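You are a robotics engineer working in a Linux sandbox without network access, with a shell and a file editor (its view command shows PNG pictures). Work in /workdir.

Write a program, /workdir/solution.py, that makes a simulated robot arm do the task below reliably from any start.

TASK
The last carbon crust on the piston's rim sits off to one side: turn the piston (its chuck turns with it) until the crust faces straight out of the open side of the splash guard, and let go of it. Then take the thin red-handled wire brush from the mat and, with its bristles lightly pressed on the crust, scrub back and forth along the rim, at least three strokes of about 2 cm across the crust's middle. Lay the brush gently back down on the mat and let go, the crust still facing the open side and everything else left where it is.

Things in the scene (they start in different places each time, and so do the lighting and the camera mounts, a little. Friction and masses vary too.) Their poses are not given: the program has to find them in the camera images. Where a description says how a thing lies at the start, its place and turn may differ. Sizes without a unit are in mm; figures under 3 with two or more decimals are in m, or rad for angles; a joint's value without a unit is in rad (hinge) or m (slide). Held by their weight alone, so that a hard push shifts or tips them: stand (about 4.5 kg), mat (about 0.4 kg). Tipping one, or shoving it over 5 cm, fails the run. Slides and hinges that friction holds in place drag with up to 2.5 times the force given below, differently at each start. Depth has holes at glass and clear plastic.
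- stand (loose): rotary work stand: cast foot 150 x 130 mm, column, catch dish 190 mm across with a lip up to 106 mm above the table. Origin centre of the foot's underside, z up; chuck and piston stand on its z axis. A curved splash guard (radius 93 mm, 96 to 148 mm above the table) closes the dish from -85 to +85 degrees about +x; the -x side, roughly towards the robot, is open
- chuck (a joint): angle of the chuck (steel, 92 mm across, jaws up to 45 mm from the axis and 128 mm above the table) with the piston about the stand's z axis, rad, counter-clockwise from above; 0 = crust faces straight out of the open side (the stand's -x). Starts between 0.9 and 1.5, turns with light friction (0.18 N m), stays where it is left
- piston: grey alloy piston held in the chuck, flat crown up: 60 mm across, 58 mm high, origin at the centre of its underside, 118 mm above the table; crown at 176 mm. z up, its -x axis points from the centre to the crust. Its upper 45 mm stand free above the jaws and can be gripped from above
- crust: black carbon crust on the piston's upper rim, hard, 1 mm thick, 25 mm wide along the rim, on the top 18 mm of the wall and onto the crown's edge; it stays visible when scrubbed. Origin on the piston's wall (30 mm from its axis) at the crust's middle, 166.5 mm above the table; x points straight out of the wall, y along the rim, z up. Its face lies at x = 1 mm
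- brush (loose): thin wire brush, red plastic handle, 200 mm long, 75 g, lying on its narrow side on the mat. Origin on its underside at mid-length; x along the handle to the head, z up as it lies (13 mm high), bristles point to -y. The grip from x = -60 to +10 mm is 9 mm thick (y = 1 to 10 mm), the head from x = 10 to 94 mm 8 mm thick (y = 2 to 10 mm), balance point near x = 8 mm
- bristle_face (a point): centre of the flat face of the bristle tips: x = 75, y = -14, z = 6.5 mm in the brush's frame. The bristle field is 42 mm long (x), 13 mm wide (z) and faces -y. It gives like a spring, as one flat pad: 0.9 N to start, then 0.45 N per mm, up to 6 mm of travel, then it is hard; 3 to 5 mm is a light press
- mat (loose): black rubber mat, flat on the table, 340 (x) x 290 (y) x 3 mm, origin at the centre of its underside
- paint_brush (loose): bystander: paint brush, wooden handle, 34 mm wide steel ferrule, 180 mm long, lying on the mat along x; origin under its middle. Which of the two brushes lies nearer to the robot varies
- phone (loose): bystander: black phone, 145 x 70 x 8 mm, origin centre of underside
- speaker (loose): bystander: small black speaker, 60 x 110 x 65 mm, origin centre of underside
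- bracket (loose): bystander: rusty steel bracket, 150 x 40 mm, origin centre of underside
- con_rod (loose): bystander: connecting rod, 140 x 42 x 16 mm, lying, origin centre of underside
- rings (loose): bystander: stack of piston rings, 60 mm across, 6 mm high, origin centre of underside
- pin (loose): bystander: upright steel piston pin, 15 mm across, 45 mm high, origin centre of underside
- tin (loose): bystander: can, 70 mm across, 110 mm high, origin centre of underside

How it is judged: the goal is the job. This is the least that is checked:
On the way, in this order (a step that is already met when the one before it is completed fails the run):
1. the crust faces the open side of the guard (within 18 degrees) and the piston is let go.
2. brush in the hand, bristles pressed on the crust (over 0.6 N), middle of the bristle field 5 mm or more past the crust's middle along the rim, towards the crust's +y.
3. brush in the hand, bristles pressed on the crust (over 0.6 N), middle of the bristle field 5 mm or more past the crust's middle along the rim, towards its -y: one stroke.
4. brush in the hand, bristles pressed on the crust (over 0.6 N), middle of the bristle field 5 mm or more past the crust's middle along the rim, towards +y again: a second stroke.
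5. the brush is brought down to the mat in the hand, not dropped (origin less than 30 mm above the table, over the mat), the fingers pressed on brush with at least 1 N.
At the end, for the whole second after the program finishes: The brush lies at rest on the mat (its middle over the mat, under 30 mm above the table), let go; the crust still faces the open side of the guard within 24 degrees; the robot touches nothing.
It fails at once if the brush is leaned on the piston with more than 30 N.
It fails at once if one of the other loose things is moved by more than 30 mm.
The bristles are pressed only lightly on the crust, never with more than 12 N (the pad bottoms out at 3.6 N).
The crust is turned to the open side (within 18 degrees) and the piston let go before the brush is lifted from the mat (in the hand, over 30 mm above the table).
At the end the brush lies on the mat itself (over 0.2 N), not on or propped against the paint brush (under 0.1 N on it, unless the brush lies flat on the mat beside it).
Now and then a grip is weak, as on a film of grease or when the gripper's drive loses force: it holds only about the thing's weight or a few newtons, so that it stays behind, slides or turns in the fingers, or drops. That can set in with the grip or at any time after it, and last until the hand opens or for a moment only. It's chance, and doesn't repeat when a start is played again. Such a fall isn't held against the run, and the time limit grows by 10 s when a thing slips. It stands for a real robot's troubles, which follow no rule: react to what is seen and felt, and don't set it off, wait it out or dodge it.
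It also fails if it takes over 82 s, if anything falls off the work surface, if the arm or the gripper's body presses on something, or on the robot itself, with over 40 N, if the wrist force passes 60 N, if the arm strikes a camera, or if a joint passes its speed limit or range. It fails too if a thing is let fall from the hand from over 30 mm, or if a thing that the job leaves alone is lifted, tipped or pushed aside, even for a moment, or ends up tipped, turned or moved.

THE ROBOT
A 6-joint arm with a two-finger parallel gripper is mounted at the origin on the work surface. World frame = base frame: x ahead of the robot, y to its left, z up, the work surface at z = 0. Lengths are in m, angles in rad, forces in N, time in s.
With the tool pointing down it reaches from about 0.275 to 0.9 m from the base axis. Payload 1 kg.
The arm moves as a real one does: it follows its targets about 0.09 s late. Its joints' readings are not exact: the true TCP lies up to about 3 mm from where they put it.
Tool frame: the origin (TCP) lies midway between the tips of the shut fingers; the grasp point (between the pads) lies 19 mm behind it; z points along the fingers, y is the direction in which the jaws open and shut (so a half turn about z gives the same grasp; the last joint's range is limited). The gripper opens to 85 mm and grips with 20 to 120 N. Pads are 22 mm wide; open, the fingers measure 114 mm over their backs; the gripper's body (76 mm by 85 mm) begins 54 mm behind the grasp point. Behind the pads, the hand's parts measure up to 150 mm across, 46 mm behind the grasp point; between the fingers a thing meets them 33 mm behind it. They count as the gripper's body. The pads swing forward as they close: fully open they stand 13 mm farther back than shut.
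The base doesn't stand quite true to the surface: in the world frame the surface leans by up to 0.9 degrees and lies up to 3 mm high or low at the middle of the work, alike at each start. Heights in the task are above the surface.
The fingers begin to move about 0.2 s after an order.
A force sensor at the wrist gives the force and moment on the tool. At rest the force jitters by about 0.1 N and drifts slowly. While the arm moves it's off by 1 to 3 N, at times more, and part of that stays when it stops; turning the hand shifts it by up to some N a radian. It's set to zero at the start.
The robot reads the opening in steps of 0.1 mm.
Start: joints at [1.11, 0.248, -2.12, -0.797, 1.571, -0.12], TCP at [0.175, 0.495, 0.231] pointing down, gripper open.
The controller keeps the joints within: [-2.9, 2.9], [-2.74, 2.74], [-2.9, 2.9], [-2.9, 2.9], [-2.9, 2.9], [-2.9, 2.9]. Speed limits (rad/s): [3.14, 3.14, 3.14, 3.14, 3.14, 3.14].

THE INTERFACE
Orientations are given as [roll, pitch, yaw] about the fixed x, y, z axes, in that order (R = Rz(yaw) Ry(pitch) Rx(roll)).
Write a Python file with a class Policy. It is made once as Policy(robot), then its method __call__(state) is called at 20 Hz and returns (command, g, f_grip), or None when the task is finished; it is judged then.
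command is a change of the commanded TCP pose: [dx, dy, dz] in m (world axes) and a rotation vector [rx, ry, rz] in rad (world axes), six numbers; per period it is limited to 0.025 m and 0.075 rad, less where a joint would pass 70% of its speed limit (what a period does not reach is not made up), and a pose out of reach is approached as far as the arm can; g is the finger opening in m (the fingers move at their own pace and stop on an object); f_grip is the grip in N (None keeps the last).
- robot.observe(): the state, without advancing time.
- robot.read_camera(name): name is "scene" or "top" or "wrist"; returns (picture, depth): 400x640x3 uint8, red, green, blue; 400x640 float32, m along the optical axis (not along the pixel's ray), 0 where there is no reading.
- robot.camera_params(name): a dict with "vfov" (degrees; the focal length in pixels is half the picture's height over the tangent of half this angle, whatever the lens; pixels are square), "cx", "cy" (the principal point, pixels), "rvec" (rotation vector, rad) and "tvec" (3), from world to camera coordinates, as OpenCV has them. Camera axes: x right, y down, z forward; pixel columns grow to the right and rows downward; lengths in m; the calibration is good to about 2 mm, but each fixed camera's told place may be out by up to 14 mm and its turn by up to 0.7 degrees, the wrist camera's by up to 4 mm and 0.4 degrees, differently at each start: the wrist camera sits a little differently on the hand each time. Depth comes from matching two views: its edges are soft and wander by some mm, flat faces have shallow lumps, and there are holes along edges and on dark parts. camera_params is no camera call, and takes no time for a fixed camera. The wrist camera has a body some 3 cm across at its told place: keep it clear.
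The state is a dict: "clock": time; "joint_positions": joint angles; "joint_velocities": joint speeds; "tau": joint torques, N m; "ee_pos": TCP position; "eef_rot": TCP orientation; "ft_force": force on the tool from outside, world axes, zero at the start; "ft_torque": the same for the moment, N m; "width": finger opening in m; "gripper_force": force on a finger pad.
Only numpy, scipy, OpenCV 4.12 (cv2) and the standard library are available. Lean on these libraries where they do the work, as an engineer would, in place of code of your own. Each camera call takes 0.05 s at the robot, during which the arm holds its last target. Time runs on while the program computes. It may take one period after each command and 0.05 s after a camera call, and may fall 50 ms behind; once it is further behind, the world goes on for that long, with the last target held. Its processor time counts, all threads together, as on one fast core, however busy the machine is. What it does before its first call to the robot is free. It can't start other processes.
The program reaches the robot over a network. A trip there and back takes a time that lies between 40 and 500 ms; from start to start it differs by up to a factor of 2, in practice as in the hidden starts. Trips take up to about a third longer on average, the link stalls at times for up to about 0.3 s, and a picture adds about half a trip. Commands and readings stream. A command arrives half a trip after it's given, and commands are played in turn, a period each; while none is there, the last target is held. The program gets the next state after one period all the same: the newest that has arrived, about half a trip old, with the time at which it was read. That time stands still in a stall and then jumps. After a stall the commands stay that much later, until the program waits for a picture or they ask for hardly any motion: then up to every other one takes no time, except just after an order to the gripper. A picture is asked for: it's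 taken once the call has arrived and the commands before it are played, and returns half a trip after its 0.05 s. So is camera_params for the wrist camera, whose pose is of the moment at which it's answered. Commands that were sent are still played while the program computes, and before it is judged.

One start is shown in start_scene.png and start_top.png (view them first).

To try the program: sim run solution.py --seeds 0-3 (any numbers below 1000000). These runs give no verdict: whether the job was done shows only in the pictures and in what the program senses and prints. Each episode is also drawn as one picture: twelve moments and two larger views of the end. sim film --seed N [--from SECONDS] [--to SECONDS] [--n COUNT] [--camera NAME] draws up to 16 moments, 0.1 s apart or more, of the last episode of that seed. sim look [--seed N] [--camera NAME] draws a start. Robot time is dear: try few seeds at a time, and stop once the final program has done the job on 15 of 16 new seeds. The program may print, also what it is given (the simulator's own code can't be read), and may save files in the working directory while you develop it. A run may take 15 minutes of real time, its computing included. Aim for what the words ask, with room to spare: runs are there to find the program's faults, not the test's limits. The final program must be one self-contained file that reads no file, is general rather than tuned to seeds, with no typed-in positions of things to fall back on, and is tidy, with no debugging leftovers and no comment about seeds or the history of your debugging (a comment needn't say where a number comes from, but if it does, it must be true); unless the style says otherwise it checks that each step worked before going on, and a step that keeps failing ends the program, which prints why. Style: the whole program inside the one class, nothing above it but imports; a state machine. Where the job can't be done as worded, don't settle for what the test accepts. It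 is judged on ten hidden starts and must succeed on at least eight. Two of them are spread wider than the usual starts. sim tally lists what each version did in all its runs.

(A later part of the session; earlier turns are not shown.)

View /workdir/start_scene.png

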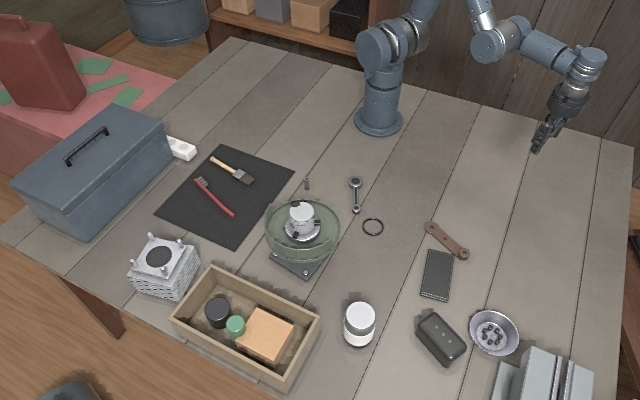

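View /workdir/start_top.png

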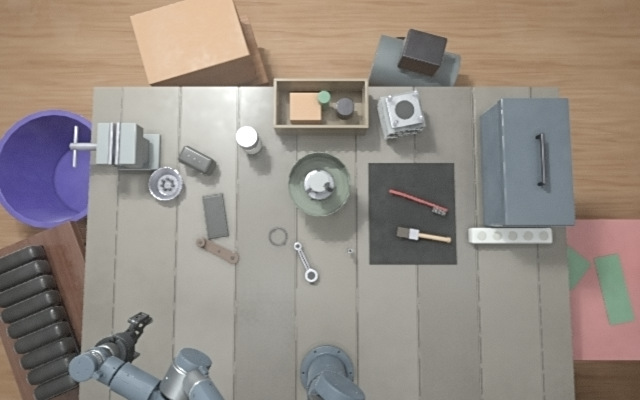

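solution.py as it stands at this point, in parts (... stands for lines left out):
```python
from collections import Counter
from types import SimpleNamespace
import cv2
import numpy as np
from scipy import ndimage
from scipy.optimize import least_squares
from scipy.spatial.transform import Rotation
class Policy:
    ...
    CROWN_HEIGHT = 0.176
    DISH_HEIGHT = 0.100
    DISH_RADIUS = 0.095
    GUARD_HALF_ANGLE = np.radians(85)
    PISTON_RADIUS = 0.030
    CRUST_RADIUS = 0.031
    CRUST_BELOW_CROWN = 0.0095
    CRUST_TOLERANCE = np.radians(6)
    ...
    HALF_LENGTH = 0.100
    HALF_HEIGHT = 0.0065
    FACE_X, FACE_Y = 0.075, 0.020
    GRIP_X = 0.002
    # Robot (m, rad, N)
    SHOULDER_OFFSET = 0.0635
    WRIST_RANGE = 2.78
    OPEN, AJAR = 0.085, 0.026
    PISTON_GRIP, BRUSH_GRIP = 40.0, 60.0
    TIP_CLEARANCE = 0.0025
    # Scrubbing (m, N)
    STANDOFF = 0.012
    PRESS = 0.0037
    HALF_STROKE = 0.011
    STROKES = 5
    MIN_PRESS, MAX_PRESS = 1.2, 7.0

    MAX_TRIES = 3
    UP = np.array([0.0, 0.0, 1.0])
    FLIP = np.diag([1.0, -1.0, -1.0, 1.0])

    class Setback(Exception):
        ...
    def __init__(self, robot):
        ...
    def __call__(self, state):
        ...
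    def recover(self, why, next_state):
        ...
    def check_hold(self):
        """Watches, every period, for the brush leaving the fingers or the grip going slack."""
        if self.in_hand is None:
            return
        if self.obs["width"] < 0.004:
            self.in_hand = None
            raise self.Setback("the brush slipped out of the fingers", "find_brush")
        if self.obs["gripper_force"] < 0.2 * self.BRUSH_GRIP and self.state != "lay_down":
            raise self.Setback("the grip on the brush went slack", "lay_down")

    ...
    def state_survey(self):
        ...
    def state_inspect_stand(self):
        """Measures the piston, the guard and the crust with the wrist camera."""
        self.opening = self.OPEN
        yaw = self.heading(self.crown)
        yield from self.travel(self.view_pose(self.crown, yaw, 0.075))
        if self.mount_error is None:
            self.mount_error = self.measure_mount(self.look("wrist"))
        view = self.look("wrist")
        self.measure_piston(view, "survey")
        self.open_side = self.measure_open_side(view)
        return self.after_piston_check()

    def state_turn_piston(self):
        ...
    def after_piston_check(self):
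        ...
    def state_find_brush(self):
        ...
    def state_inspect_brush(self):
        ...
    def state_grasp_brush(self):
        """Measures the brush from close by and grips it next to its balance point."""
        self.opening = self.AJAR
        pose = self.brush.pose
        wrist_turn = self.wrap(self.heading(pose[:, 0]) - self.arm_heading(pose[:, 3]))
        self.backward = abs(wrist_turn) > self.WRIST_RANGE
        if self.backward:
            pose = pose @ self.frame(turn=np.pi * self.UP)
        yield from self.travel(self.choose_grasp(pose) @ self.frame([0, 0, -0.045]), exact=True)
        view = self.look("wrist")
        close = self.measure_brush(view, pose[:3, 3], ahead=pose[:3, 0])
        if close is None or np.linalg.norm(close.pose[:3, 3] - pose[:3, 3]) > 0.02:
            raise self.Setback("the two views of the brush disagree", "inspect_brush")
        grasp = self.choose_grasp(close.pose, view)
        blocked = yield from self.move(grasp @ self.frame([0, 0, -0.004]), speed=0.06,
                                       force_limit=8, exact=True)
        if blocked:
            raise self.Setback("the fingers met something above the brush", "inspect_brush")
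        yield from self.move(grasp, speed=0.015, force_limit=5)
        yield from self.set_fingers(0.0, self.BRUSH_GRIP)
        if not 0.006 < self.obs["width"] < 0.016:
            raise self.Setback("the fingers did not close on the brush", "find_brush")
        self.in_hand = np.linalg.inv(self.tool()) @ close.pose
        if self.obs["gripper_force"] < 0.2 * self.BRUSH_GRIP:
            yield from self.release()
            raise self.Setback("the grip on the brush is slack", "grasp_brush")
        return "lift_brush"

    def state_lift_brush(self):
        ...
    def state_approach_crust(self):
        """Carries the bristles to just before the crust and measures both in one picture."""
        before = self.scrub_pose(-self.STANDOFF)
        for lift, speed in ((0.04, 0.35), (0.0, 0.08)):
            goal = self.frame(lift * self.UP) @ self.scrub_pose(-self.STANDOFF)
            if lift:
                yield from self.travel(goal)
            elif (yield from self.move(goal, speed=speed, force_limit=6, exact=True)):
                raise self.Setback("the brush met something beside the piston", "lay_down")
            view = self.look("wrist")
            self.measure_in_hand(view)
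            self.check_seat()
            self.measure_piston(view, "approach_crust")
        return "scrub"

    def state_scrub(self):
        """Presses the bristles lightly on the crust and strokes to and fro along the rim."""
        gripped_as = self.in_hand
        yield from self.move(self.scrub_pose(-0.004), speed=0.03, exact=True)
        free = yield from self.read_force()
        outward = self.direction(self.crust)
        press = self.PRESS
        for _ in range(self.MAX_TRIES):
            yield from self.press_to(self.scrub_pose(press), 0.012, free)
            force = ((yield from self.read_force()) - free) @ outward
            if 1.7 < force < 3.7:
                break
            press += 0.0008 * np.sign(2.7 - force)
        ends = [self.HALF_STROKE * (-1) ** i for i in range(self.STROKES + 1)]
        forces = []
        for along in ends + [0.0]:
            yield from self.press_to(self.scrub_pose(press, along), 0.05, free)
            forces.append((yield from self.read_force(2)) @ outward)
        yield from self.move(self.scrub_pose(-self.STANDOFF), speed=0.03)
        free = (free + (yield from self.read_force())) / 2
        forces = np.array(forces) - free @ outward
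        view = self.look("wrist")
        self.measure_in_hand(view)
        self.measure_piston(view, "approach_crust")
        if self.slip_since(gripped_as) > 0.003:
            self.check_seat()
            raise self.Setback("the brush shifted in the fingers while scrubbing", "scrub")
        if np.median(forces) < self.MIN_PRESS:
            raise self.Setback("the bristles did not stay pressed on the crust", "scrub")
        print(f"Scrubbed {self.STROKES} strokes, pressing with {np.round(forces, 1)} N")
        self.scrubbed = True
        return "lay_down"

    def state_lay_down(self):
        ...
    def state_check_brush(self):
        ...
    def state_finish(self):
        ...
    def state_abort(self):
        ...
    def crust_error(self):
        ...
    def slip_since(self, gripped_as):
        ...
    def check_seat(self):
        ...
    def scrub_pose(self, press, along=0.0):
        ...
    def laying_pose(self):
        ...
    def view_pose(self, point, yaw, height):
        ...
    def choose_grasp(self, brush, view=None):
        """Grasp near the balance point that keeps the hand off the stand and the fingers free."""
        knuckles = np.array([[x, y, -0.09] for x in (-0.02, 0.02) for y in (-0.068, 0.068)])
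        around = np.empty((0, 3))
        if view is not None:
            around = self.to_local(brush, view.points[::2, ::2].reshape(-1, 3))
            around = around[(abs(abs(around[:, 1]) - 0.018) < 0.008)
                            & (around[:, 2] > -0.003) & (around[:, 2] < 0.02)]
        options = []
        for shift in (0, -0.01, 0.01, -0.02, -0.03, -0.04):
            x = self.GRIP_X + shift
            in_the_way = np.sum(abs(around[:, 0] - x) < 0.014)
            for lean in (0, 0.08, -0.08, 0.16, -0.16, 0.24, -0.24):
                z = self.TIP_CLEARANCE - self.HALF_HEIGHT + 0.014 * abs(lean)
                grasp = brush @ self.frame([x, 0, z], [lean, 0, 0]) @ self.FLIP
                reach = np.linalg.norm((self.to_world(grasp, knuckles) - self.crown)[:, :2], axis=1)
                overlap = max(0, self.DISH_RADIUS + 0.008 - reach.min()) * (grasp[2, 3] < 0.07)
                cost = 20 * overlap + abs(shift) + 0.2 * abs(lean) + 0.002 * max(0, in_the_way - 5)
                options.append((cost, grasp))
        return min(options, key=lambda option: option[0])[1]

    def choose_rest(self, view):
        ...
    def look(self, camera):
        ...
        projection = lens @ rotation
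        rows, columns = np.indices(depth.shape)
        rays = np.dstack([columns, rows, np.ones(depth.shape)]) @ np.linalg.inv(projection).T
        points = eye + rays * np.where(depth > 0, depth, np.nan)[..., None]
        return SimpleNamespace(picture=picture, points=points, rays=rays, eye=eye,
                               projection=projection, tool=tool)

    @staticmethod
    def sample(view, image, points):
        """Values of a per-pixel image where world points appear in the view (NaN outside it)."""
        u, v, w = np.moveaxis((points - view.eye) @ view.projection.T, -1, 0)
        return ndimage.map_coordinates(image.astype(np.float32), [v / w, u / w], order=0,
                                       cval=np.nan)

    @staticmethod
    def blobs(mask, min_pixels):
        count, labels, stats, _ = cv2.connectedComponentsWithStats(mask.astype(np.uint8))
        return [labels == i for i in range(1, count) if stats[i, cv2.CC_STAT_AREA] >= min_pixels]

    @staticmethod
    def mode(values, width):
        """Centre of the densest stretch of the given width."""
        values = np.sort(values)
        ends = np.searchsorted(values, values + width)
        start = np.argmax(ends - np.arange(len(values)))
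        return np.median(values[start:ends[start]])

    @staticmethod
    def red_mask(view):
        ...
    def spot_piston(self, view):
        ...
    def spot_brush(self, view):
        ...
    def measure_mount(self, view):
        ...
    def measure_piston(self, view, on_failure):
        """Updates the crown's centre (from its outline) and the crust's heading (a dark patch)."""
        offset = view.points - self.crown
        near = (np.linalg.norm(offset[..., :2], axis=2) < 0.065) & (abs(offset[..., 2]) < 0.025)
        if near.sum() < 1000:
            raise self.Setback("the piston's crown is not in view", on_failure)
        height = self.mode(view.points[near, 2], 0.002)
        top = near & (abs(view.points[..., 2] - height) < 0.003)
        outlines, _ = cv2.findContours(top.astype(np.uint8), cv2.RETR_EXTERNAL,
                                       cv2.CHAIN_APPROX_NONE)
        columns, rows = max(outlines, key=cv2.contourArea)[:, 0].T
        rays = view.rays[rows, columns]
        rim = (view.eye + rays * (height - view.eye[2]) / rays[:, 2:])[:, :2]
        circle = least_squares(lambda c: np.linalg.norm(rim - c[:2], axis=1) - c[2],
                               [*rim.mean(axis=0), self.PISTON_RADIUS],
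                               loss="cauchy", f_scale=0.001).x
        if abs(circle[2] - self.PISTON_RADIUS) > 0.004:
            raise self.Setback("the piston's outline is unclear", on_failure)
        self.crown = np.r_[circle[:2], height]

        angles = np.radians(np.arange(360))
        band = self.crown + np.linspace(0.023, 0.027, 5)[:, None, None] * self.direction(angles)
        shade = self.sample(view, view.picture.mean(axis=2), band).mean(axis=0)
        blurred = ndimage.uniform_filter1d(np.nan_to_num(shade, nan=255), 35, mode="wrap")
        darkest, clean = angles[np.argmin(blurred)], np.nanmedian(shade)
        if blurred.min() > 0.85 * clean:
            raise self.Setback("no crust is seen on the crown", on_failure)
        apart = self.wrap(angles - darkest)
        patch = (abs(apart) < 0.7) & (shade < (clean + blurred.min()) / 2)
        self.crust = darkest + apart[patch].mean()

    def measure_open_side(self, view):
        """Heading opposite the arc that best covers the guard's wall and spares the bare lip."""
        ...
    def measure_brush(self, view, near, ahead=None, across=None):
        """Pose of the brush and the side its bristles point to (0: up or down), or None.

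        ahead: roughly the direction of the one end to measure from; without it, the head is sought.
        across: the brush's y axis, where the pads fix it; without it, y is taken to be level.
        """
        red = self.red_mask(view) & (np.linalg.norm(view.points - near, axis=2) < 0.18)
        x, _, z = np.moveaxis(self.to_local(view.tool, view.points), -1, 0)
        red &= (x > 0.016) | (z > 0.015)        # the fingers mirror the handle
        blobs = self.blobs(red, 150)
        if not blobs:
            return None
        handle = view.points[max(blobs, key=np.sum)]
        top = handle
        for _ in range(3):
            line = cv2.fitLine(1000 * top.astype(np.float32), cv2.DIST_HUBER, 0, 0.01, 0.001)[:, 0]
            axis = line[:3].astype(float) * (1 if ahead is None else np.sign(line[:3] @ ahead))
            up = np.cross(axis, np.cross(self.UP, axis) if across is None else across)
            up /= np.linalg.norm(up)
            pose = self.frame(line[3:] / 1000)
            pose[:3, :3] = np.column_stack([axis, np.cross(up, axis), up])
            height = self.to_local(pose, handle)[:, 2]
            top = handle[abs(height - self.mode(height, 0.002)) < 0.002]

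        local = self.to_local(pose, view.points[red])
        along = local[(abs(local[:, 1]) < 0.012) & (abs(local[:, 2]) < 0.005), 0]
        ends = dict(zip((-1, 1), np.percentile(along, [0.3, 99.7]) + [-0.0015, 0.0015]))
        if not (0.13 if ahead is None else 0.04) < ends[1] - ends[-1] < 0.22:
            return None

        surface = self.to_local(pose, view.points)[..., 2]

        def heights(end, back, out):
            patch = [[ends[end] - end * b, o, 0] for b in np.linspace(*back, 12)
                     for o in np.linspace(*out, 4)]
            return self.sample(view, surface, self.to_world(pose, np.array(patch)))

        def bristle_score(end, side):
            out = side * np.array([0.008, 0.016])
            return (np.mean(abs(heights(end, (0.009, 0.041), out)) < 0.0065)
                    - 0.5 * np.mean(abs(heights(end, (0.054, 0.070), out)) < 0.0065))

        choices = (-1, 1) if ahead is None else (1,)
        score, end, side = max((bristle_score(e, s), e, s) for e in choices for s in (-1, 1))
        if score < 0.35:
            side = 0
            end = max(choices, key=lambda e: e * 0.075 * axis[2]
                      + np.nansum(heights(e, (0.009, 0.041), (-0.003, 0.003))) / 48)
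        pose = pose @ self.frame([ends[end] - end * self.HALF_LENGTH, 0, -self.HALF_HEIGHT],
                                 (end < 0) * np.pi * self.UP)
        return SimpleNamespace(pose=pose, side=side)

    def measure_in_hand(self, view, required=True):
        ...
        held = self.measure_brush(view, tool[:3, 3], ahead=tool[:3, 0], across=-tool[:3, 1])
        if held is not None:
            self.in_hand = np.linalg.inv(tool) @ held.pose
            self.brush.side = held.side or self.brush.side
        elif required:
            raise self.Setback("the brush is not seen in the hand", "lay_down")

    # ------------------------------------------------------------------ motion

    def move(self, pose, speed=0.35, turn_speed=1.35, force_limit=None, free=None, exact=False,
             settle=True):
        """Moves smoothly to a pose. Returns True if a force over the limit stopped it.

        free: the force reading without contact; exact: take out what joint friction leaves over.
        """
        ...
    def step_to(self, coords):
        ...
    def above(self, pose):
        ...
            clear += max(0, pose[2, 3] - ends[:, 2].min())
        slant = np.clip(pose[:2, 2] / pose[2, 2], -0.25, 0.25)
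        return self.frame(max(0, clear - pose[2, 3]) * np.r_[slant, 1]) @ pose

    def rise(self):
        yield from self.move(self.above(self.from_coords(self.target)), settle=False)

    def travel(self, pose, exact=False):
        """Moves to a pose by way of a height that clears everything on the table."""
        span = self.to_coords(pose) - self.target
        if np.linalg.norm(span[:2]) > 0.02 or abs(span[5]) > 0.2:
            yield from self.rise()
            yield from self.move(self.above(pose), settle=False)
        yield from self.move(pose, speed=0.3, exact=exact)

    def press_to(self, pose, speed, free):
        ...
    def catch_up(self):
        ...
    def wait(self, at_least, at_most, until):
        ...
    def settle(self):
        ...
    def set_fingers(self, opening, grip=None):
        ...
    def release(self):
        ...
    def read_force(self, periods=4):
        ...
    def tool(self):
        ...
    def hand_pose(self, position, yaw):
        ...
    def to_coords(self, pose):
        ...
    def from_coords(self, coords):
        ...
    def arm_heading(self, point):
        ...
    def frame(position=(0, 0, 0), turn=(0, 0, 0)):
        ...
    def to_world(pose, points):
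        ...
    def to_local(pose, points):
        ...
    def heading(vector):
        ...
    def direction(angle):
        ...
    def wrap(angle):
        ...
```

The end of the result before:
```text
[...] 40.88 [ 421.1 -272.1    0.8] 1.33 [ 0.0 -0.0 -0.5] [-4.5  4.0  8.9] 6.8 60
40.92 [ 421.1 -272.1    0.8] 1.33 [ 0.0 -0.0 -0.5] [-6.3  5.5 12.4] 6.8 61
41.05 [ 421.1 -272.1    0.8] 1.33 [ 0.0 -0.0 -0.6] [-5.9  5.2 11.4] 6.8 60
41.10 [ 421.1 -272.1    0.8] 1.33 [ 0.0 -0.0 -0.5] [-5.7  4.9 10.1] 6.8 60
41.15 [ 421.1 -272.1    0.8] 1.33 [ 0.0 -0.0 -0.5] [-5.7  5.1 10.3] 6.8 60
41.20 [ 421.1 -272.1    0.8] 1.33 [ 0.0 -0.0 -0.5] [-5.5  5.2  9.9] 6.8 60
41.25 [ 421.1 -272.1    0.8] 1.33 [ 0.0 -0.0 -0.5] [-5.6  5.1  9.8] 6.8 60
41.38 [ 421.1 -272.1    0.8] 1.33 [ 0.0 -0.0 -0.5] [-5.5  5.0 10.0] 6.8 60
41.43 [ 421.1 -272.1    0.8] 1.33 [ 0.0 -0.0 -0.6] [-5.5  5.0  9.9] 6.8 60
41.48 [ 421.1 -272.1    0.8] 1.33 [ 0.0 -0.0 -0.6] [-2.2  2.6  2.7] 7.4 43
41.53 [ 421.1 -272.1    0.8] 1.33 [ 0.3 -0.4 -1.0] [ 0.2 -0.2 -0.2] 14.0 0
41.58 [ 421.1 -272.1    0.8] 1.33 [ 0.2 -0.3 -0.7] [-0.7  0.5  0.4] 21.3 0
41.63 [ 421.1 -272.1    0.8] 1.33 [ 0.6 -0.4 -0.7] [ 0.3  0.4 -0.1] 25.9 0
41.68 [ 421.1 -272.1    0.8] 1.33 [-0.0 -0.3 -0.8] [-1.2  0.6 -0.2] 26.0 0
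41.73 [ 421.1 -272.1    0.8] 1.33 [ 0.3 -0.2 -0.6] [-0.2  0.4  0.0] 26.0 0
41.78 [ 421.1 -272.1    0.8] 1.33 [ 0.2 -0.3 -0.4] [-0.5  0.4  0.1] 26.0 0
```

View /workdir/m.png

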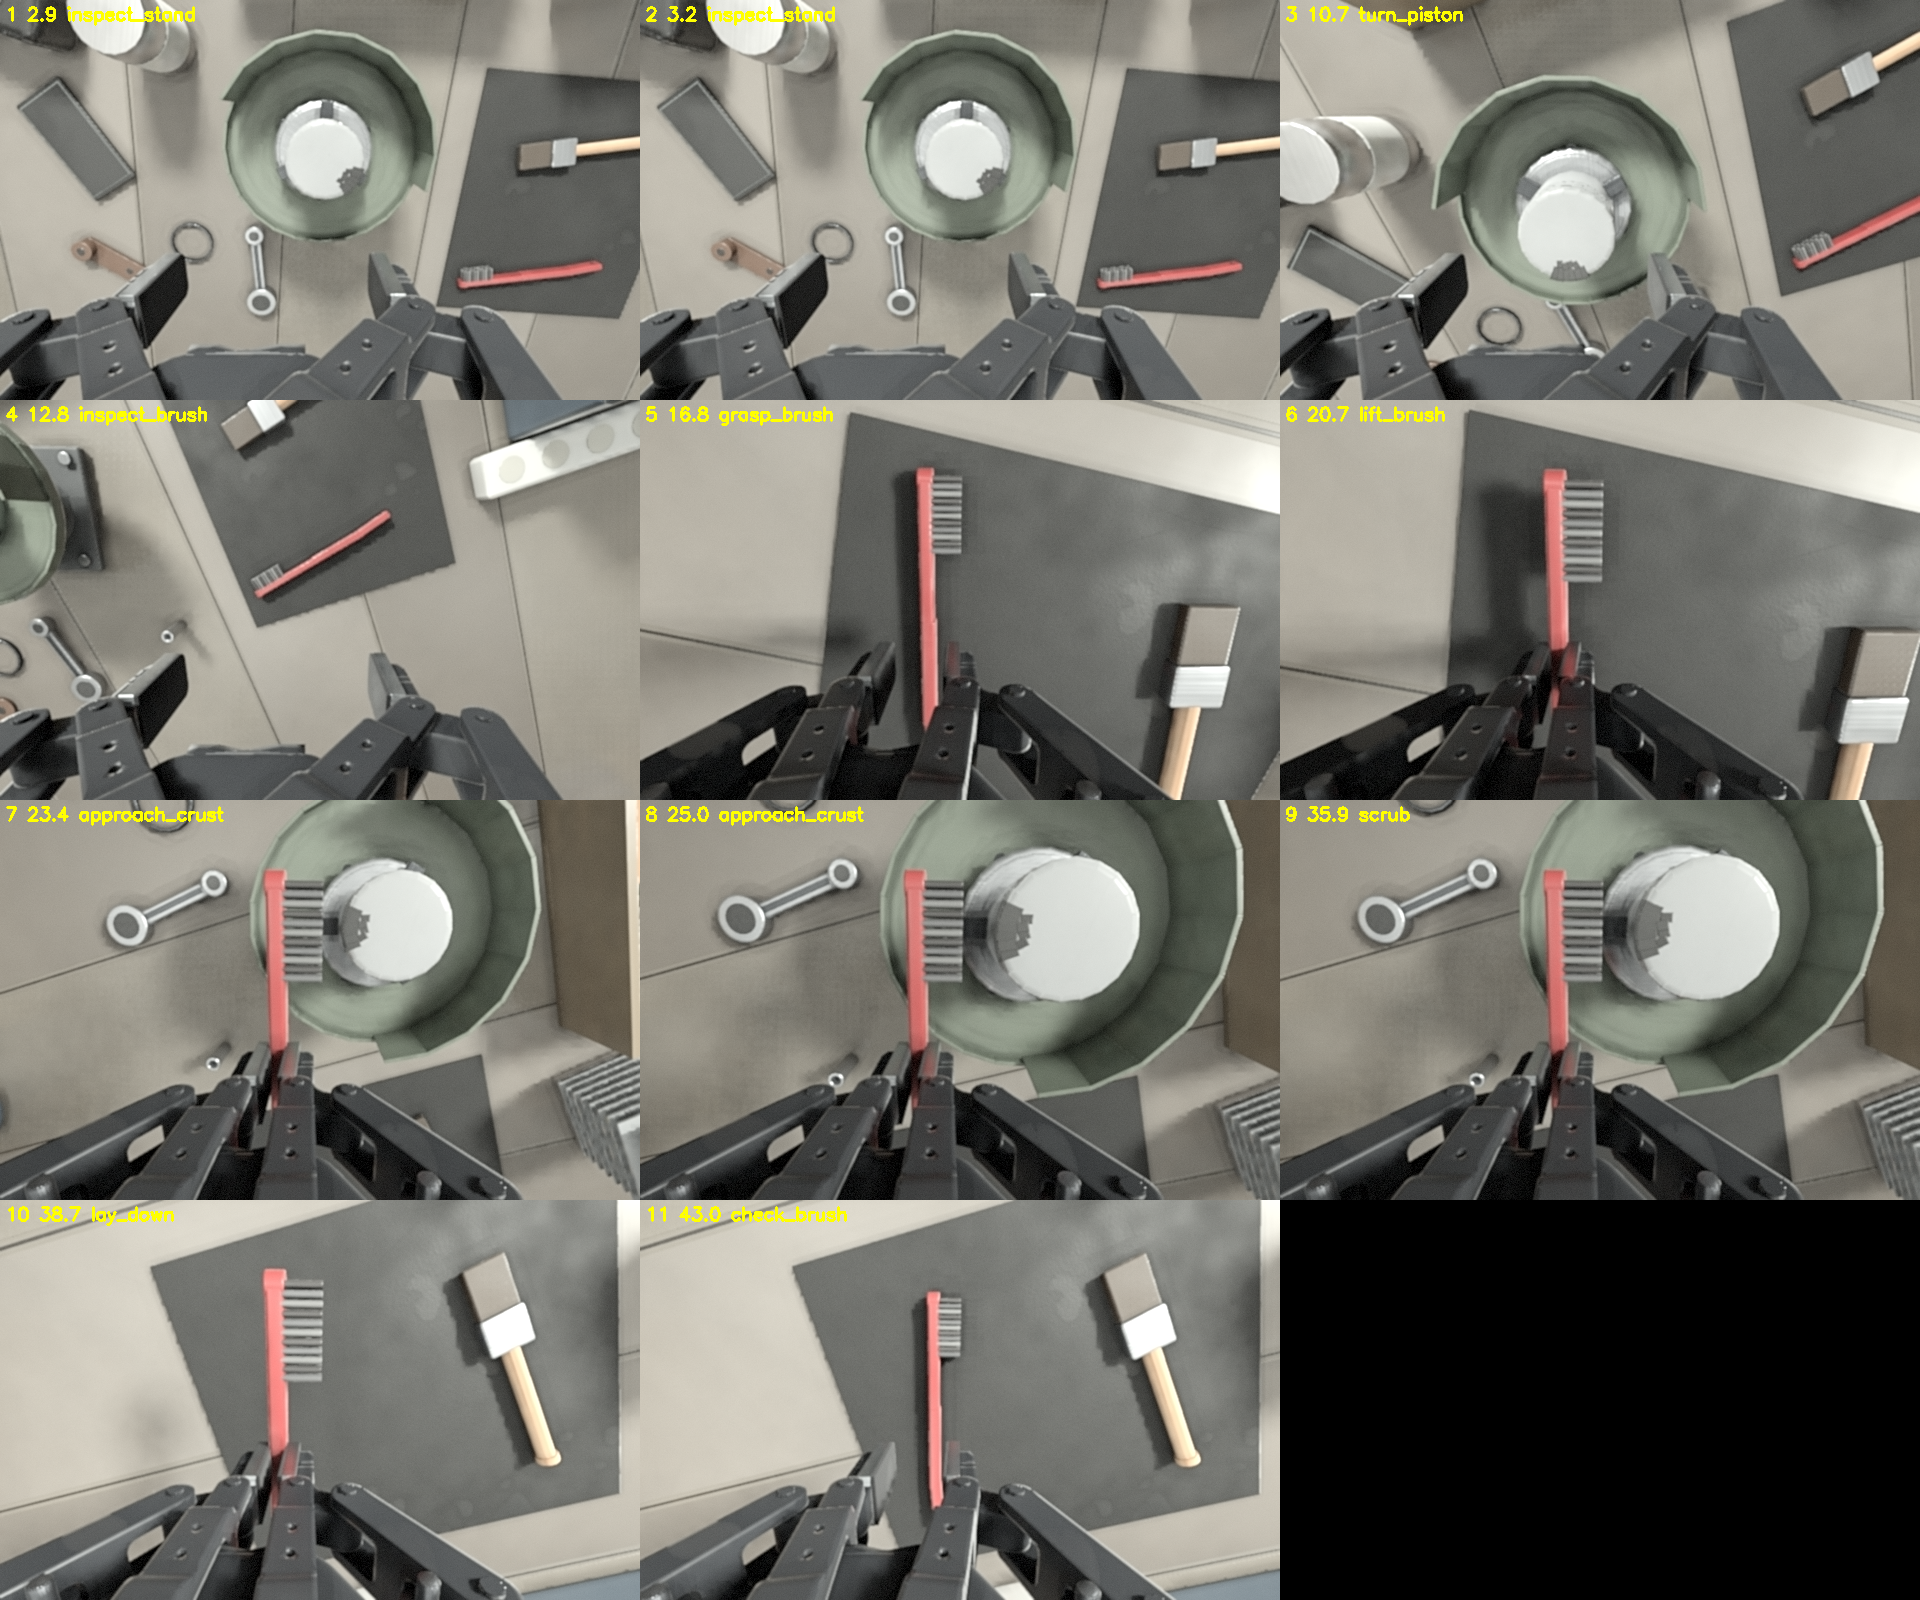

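```bash
cd /workdir; cat > load.py <<'E'
from dbg import *
def mk(v):
    v=SimpleNamespace(**v); r,c=np.indices((400,640)); v.rays=np.dstack([c,r,np.ones((400,640))])@np.linalg.inv(v.projection).T; v.points=v.points.astype(float); return v
E
cat > ov.py <<'E'
from load import *
out=[]
for n,c in (('32598',[.578,.055,.175]),('22299',[.499,.137,.175])):
    L,V=pickle.load(open('data/r_%s.pkl'%n,'rb')); p=Policy(None); p.crown=np.array(c); v=mk(V[8])
    p.measure_piston(v,''); b=p.measure_brush(v,v.tool[:3,3],v.tool[:3,0],-v.tool[:3,1])
    h=cv2.applyColorMap(np.clip(np.nan_to_num(v.points[...,2]-.16)/.02*255,0,255).astype(np.uint8),cv2.COLORMAP_TURBO)
    for im in (v.picture[...,::-1],h):
        K=3.;I=cv2.resize(im,None,fx=K,fy=K,interpolation=cv2.INTER_CUBIC)
        pts=np.vstack([p.crown+.03*p.direction(np.linspace(0,6.28,60))]+[p.to_world(b.pose,np.array([[x,y,.0065] for x in np.arange(.054,.0961,.003)])) for y in (.004,-.004,-.02)])
        q=(pts-v.eye)@v.projection.T
        for u in (q[:,:2]/q[:,2:]+.5)*K-.5: cv2.circle(I,tuple(u.round().astype(int).tolist()),1,(255,0,0),-1)
        out.append(I[120:660,750:1560])
cv2.imwrite('m.png',np.vstack([np.hstack(out[:2]),np.hstack(out[2:])]))
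E
python3 ov.py
```

View /workdir/m.png

```text
   crown [578.   55.1 174.5] crust 164.5
   held [-10.9   0.2   4. ] [-0.   0.3 -1.1] -1
   crown [498.9 136.6 174.3] crust 199.5
   held [-2.  -0.3  3.7] [-0.  -0.   0.5] -1
```

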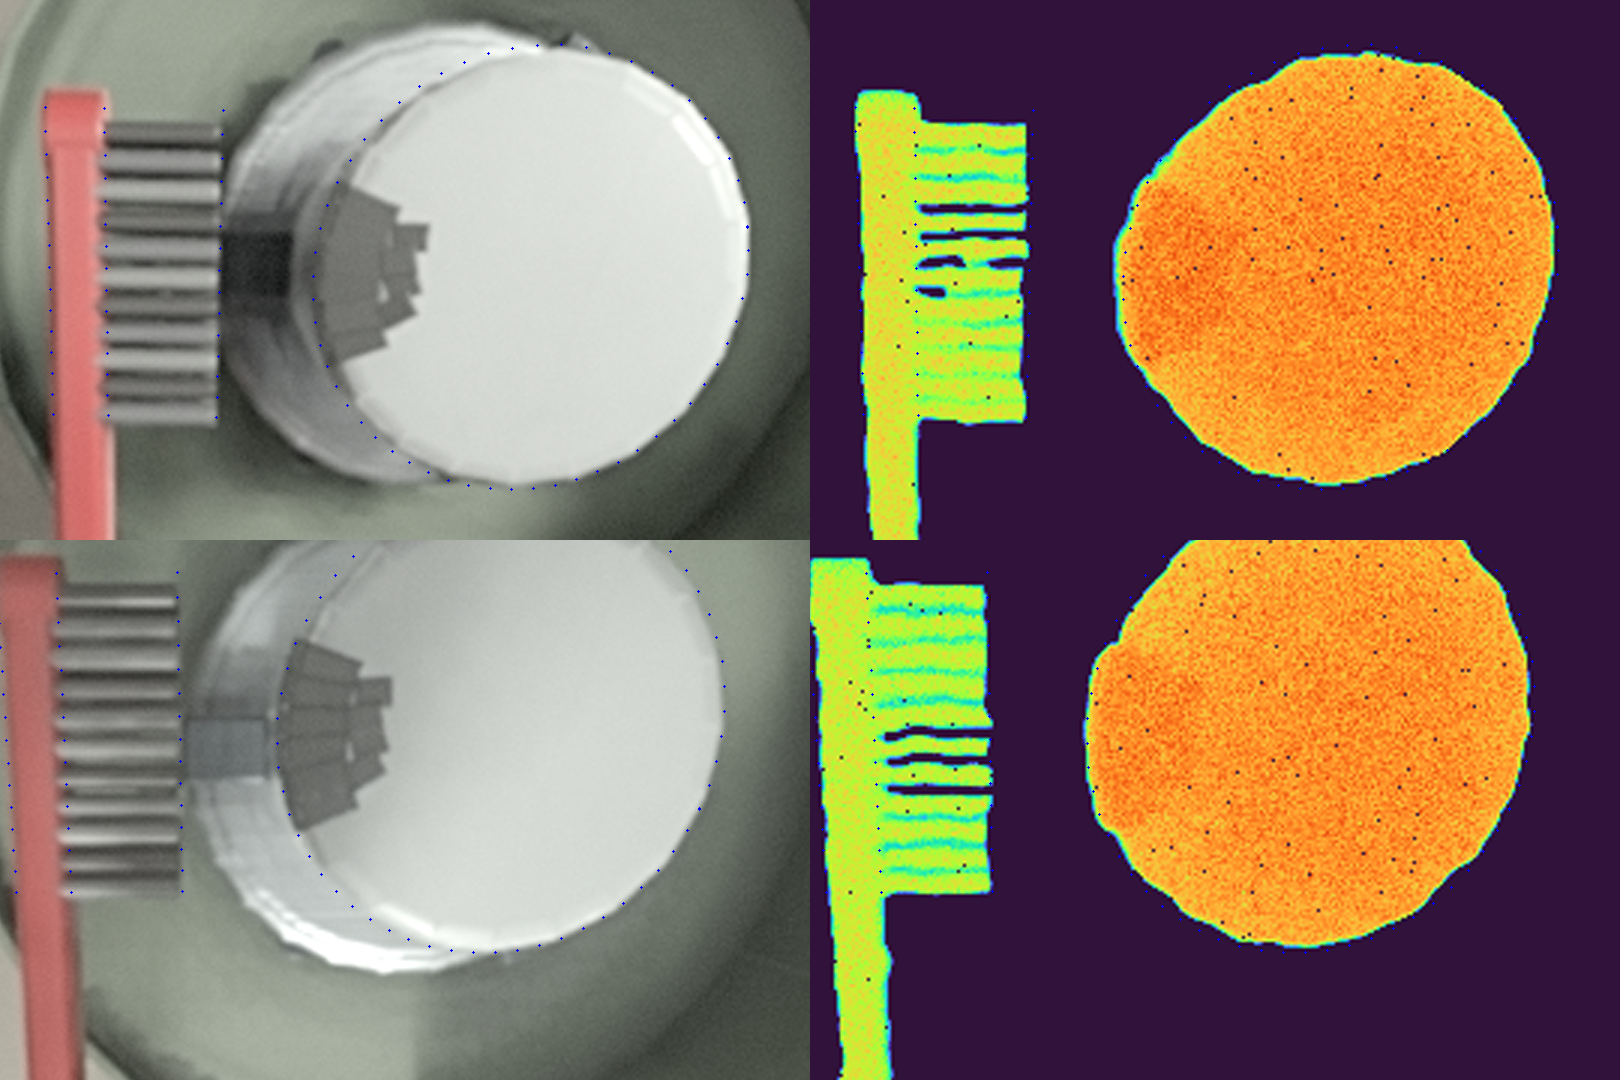

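```bash
cd /workdir; cat > ed.py <<'E'
def edit(pairs,f='solution.py'):
    s=open(f).read()
    for a,b in pairs:
        assert s.count(a)==1,(s.count(a),a)
        s=s.replace(a,b)
    open(f,'w').write(s)
    open('dbg.py','w').write(open('solution.py').read()+open('dbg_tail.py').read())
E
cat > e1.py <<'E'
from ed import edit
edit([
('''        circle = least_squares(lambda c: np.linalg.norm(rim - c[:2], axis=1) - c[2],
                               [*rim.mean(axis=0), self.PISTON_RADIUS],
                               loss="cauchy", f_scale=0.001).x
''','''        circle = self.fit_circle(rim)
'''),
('''        self.crust = darkest + apart[patch].mean()
''','''        self.crust = darkest + apart[patch].mean()
        bare = abs(self.wrap(self.heading((rim - circle[:2]).T) - self.crust)) > 0.6
        self.crown[:2] = self.fit_circle(rim[bare])[:2]     # the crust bulges out of the circle
'''),
('''    @staticmethod
    def red_mask''','''    @staticmethod
    def fit_circle(points):
        """Centre x, y and radius."""
        start = [*points.mean(axis=0), np.linalg.norm(points.std(axis=0))]
        return least_squares(lambda c: np.linalg.norm(points - c[:2], axis=1) - c[2], start,
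                             loss="cauchy", f_scale=0.001).x

    @staticmethod
    def red_mask'''),
("np.percentile(along, [0.3, 99.7]) + [-0.0015, 0.0015]","np.percentile(along, [0.3, 99.7])"),
("40.0, 60.0","30.0, 50.0"),
('self.obs["width"] < 0.004','self.obs["width"] < 0.003'),
('0.006 < self.obs["width"]','0.004 < self.obs["width"]'),
('''            around = self.to_local(brush, view.points[::2, ::2].reshape(-1, 3))
''','''            height = np.nan_to_num(view.points[..., 2], nan=1.0)
            solid = ndimage.morphological_gradient(height, size=3) < 0.004    # not a smeared edge
            around = self.to_local(brush, view.points[solid])
'''),
("0.002 * max(0, in_the_way - 5)","0.001 * max(0, in_the_way - 10)"),
('''        if self.mount_error is None:
            self.mount_error = self.measure_mount(self.look("wrist"))
''','''        if self.mount_error is None:
            self.mount_error = self.measure_mount(self.look("wrist"))
            self.target[:3] = self.obs["ee_pos"]    # at the start the arm sags below its target
'''),
('''        yield from self.travel(self.choose_grasp(pose) @ self.frame([0, 0, -0.045]), exact=True)
''','''        yield from self.travel(self.choose_grasp(pose) @ self.frame([0, 0, -0.045]))
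'''),
('''    def travel(self, pose, exact=False):''','''    def travel(self, pose):'''),
("speed=0.3, exact=exact)","speed=0.3)"),
("> 0.0006:","> 0.0008:"),
('''        before = self.scrub_pose(-self.STANDOFF)
        for lift, speed in ((0.04, 0.35), (0.0, 0.08)):
            goal = self.frame(lift * self.UP) @ self.scrub_pose(-self.STANDOFF)
            if lift:
                yield from self.travel(goal)
            elif (yield from self.move(goal, speed=speed, force_limit=6, exact=True)):
                raise self.Setback("the brush met something beside the piston", "lay_down")
            view = self.look("wrist")
            self.measure_in_hand(view)
            self.check_seat()
            self.measure_piston(view, "approach_crust")
        return "scrub"
''','''        yield from self.travel(self.frame(0.04 * self.UP) @ self.scrub_pose(-self.STANDOFF))
        self.measure_brush_and_piston()
        if (yield from self.move(self.scrub_pose(-self.STANDOFF), speed=0.1, force_limit=7)):
            raise self.Setback("the brush met something beside the piston", "approach_crust")
        self.measure_brush_and_piston()
        return "scrub"
'''),
('''        for _ in range(self.MAX_TRIES):
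            yield from self.press_to(self.scrub_pose(press), 0.012, free)
            force = ((yield from self.read_force()) - free) @ outward
            if 1.7 < force < 3.7:
                break
            press += 0.0008 * np.sign(2.7 - force)
        ends = [self.HALF_STROKE * (-1) ** i for i in range(self.STROKES + 1)]
        forces = []
        for along in ends + [0.0]:
            yield from self.press_to(self.scrub_pose(press, along), 0.05, free)
            forces.append((yield from self.read_force(2)) @ outward)
        yield from self.move(self.scrub_pose(-self.STANDOFF), speed=0.03)
        free = (free + (yield from self.read_force())) / 2
        forces = np.array(forces) - free @ outward
        view = self.look("wrist")
        self.measure_in_hand(view)
        self.measure_piston(view, "approach_crust")
        if self.slip_since(gripped_as) > 0.003:
            self.check_seat()
''','''        for _ in range(2):
            yield from self.press_to(self.scrub_pose(press), 0.012, free)
            yield from self.settle()
            force = ((yield from self.read_force()) - free) @ outward
            if abs(force - self.PRESS_FORCE) < 0.9:
                break
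            press += 0.0007 * np.sign(self.PRESS_FORCE - force)
        forces = []
        for stroke in range(self.STROKES + 1):
            along = self.HALF_STROKE * (-1) ** stroke
            yield from self.press_to(self.scrub_pose(press, along), 0.05, free)
            forces.append((yield from self.read_force()) @ outward)
        yield from self.move(self.scrub_pose(-self.STANDOFF, along), speed=0.05)
        free = (free + (yield from self.read_force())) / 2
        forces = np.array(forces) - free @ outward
        self.measure_brush_and_piston()
        if self.slip_since(gripped_as) > 0.003:
'''),
("    MIN_PRESS, MAX_PRESS = 1.2, 7.0","    MIN_PRESS, PRESS_FORCE, MAX_PRESS = 1.2, 2.7, 7.0"),
('''    # ------------------------------------------------------------------ motion
''','''    def measure_brush_and_piston(self):
        """Both from one picture, so that errors of the arm and the camera mount cancel."""
        view = self.look("wrist")
        self.measure_in_hand(view)
        self.check_seat()
        self.measure_piston(view, "approach_crust")

    # ------------------------------------------------------------------ motion
'''),
])
E
python3 e1.py; python3 ov.py; for s in 10 12 14 37; do sim run dbg.py --seeds $s; done
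```

```text
   crown [578.4  55.1 174.5] crust 164.5
   held [-12.4   0.3   4. ] [-0.   0.3 -1.1] -1
   crown [499.2 136.7 174.3] crust 199.5
   held [-3.5 -0.3  3.7] [-0.  -0.   0.5] -1
seed 10: ran (61.9 s, 0.58 s of it while the program computed)
  peaks (forces smoothed over 0.04 s; joint_speed as a share of its limit): {'wrist_N': 24.22, 'joint_speed': 0.44}
  printed:
    [0.1] (pk 0) inspect_stand w=85.4 gf=0
       mount [-2.4 -1.7  2.7]
       crown [656.2   2.6 175.5] crust 234.0
       open 166.0
    [3.7] (pk 4) turn_piston w=85.0 gf=0
       crown [657.    1.7 175.7] crust 167.5
    [11.6] (pk 19) inspect_brush w=85.0 gf=0
       brush [ 443.8 -313.2    3.4] [  0.    0.  134.7] -1
       rest [ 443.8 -289.2    3.8] [-0.4 -0.4 75. ]
    [13.9] (pk 3) grasp_brush w=85.0 gf=0
       brush [ 443.  -313.1    3.8] [  0.   -0.2 -44.2] 0
    [19.6] (pk 3) lift_brush w=7.3 gf=53
       held [-1.4 -2.6  3.9] [-0.  -0.1  2.7] 0
    [20.7] (pk 2) lay_down w=7.3 gf=53
       held [-1.2 -2.8  1.3] [-0.1 -1.5  3.1] 0
    [27.6] (pk 14) check_brush w=26.0 gf=0
       brush [ 447.  -290.8    4.2] [   0.     0.2 -106.7] 0
    [28.9] (pk 3) inspect_brush w=26.0 gf=0
       brush [ 447.4 -291.1    3.7] [ 0.  -0.1 72.7] -1
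    [30.6] (pk 3) grasp_brush w=85.0 gf=0
       brush [ 446.5 -289.7    3.5] [ 0.  -0.3 72.3] -1
    [37.5] (pk 2) lift_brush w=7.4 gf=53
       held [-1.7 -0.3  4.5] [0.  0.2 0.4] -1
    [38.6] (pk 2) approach_crust w=7.4 gf=53
       held [-2.6 -0.5  4.6] [0.  0.3 0.5] -1
       crown [655.    3.4 174.9] crust 169.0
       held [-2.5 -0.4  4.5] [0.  0.2 0.4] -1
       crown [654.5   3.2 174.7] crust 168.5
    [42.7] (pk 3) scrub w=7.4 gf=53
       held [-2.  -0.5  4.6] [0.  0.2 0.5] -1
       crown [654.9   3.2 175.1] crust 169.0
    Scrubbed 5 strokes, pressing with [2.4 2.1 2.1 2.3 2.1 2.3] N
    [52.8] (pk 3) lay_down w=7.4 gf=53
       held [-2.1 -0.4  4.5] [0.  0.2 0.4] -1
    [58.9] (pk 14) check_brush w=26.0 gf=0
       brush [ 443.4 -290.3    4.1] [-0.  -0.2 74.5] -1
    [60.3] (pk 2) finish w=26.0 gf=0
    Done: the brush lies on the mat, the crust faces the open side within 3.0 degrees
    [60.5] (pk 1) done w=26.0 gf=0
    saved 23192
seed 10 drawn, picture: /workdir/pics/film_7_10.png
1 run
seed 12: ran (48.47 s, 0.6 s of it while the program computed)
  peaks (forces smoothed over 0.04 s; joint_speed as a share of its limit): {'wrist_N': 9.51, 'joint_speed': 0.42}
  printed:
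    [0.1] (pk 0) inspect_stand w=85.4 gf=0
       mount [ 1.6  0.7 -2.3]
       crown [472.2 210.3 175.8] crust 230.5
       open 168.0
    [2.7] (pk 2) turn_piston w=85.0 gf=0
       crown [473.6 209.6 175.7] crust 168.5
    [9.7] (pk 26) inspect_brush w=85.0 gf=0
       brush [ 519.6 -387.9    4.5] [   0.     0.4 -167.9] 1
       rest [ 535.6 -379.9    4.1] [-0.2 -0.8 75. ]
    [12.4] (pk 2) grasp_brush w=85.0 gf=0
       brush [ 519.5 -386.9    4.4] [   0.     0.5 -167.8] -1
    [19.5] (pk 2) lift_brush w=7.4 gf=52
       held [-3.  -0.3  4. ] [0.  0.  0.2] -1
    [20.6] (pk 2) approach_crust w=7.4 gf=52
       held [-3.  -0.3  4.2] [0.  0.1 0.2] -1
       crown [471.2 210.3 175. ] crust 169.0
       held [-2.9 -0.3  4.1] [0.  0.1 0.2] -1
       crown [470.8 210.2 174.7] crust 169.0
    [27.0] (pk 3) scrub w=7.4 gf=52
       held [-2.9 -0.2  4. ] [0.  0.  0.1] -1
       crown [471.1 210.4 175.1] crust 169.0
    Scrubbed 5 strokes, pressing with [2.  1.8 1.9 1.9 1.8 1.7] N
    [38.0] (pk 3) lay_down w=7.4 gf=52
       held [-2.7 -0.2  4. ] [0.  0.1 0. ] -1
    [45.5] (pk 7) check_brush w=26.0 gf=0
       brush [ 536.1 -380.8    5.5] [ 0.  -0.  74.5] -1
    [46.8] (pk 2) finish w=26.0 gf=0
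    Done: the brush lies on the mat, the crust faces the open side within 1.0 degrees
    [47.1] (pk 1) done w=26.0 gf=0
    saved 30489
seed 12 drawn, picture: /workdir/pics/film_8_12.png
1 run
seed 14: ran (46.73 s, 0.62 s of it while the program computed)
  peaks (forces smoothed over 0.04 s; joint_speed as a share of its limit): {'wrist_N': 20.27, 'joint_speed': 0.44}
  printed:
    [0.1] (pk 0) inspect_stand w=85.4 gf=0
       mount [-1.5  2.  -0.3]
       crown [555.5   8.4 175.7] crust 266.5
       open 196.0
    [3.2] (pk 3) turn_piston w=85.0 gf=0
       crown [557.    8.3 175.4] crust 196.5
    [10.8] (pk 20) inspect_brush w=85.0 gf=0
       brush [ 555.1 -264.3    6.9] [   0.     0.6 -136. ] 1
       rest [ 555.1 -284.3    7.2] [ -0.6  -0.2 105. ]
    [12.7] (pk 2) grasp_brush w=85.0 gf=0
       brush [ 555.6 -263.4    6.1] [   0.     0.3 -136.6] -1
    [19.6] (pk 3) lift_brush w=7.3 gf=53
       held [-1.8  0.1  4.2] [0.  0.1 0.1] -1
    [20.6] (pk 2) approach_crust w=7.3 gf=52
       held [-1.8 -0.1  4.2] [0.  0.1 0.2] -1
       crown [553.6   7.8 174.6] crust 198.0
       held [-1.7  0.   4.3] [0.  0.2 0.1] -1
       crown [553.5   7.5 174.4] crust 198.0
    [26.9] (pk 4) scrub w=7.3 gf=52
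       held [-1.8 -0.   4.2] [0.  0.1 0.2] -1
       crown [553.5   7.9 174.3] crust 198.5
    Scrubbed 5 strokes, pressing with [2.1 2.2 2.3 1.9 2.4 2.1] N
    [37.9] (pk 4) lay_down w=7.3 gf=52
       held [-1.7  0.   4.1] [0.  0.1 0. ] -1
    [43.8] (pk 12) check_brush w=26.0 gf=0
       brush [ 556.1 -284.3    6.7] [  0.   -0.1 105.3] -1
    [45.1] (pk 2) finish w=26.0 gf=0
    Done: the brush lies on the mat, the crust faces the open side within 2.5 degrees
    [45.4] (pk 1) done w=26.0 gf=0
    saved 54369
seed 14 drawn, picture: /workdir/pics/film_9_14.png
1 run
seed 37: ran (45.36 s, 0.43 s of it while the program computed)
  peaks (forces smoothed over 0.04 s; joint_speed as a share of its limit): {'wrist_N': 18.46, 'joint_speed': 0.43}
  printed:
    [0.1] (pk 0) inspect_stand w=85.4 gf=0
       mount [-1.  -0.3  3.5]
       crown [520.9 -22.9 174.7] crust 248.5
       open 188.0
    [3.2] (pk 3) turn_piston w=85.0 gf=0
       crown [522.9 -22.7 174.5] crust 190.0
    [10.6] (pk 19) inspect_brush w=85.0 gf=0
       brush [ 472.3 -189.6    5.4] [   0.     0.8 -171.6] 1
       rest [ 460.3 -281.6    5.7] [ -0.8   0.4 105. ]
    [12.1] (pk 4) grasp_brush w=85.0 gf=0
       brush [ 471.5 -187.     5.4] [   0.     0.3 -172.5] -1
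    [19.4] (pk 4) lift_brush w=7.3 gf=53
       held [-2.4 -0.4  3.8] [-0.  -0.   0.3] -1
    [20.3] (pk 3) approach_crust w=7.3 gf=52
       held [-2.3 -0.4  3.9] [0.  0.  0.3] -1
       crown [520.5 -21.6 174.3] crust 192.0
       held [-2.4 -0.5  3.9] [-0.  -0.   0.4] -1
       crown [520.1 -21.9 174.2] crust 191.0
    [27.0] (pk 4) scrub w=7.3 gf=52
       held [-2.5 -0.5  3.9] [0.  0.1 0.3] -1
       crown [520.3 -21.7 174.2] crust 192.0
    Scrubbed 5 strokes, pressing with [1.9 1.9 1.9 1.7 2.  2.1] N
    [36.6] (pk 3) lay_down w=7.3 gf=52
       held [-2.3 -0.5  3.9] [0.  0.  0.3] -1
    [42.5] (pk 14) check_brush w=26.0 gf=0
       brush [ 460.5 -281.3    4.9] [  0.   -0.2 104.6] -1
    [43.8] (pk 3) finish w=26.0 gf=0
    Done: the brush lies on the mat, the crust faces the open side within 4.0 degrees
    [44.0] (pk 1) done w=26.0 gf=0
    saved 61503
seed 37 drawn, picture: /workdir/pics/film_10_37.png
1 run
```

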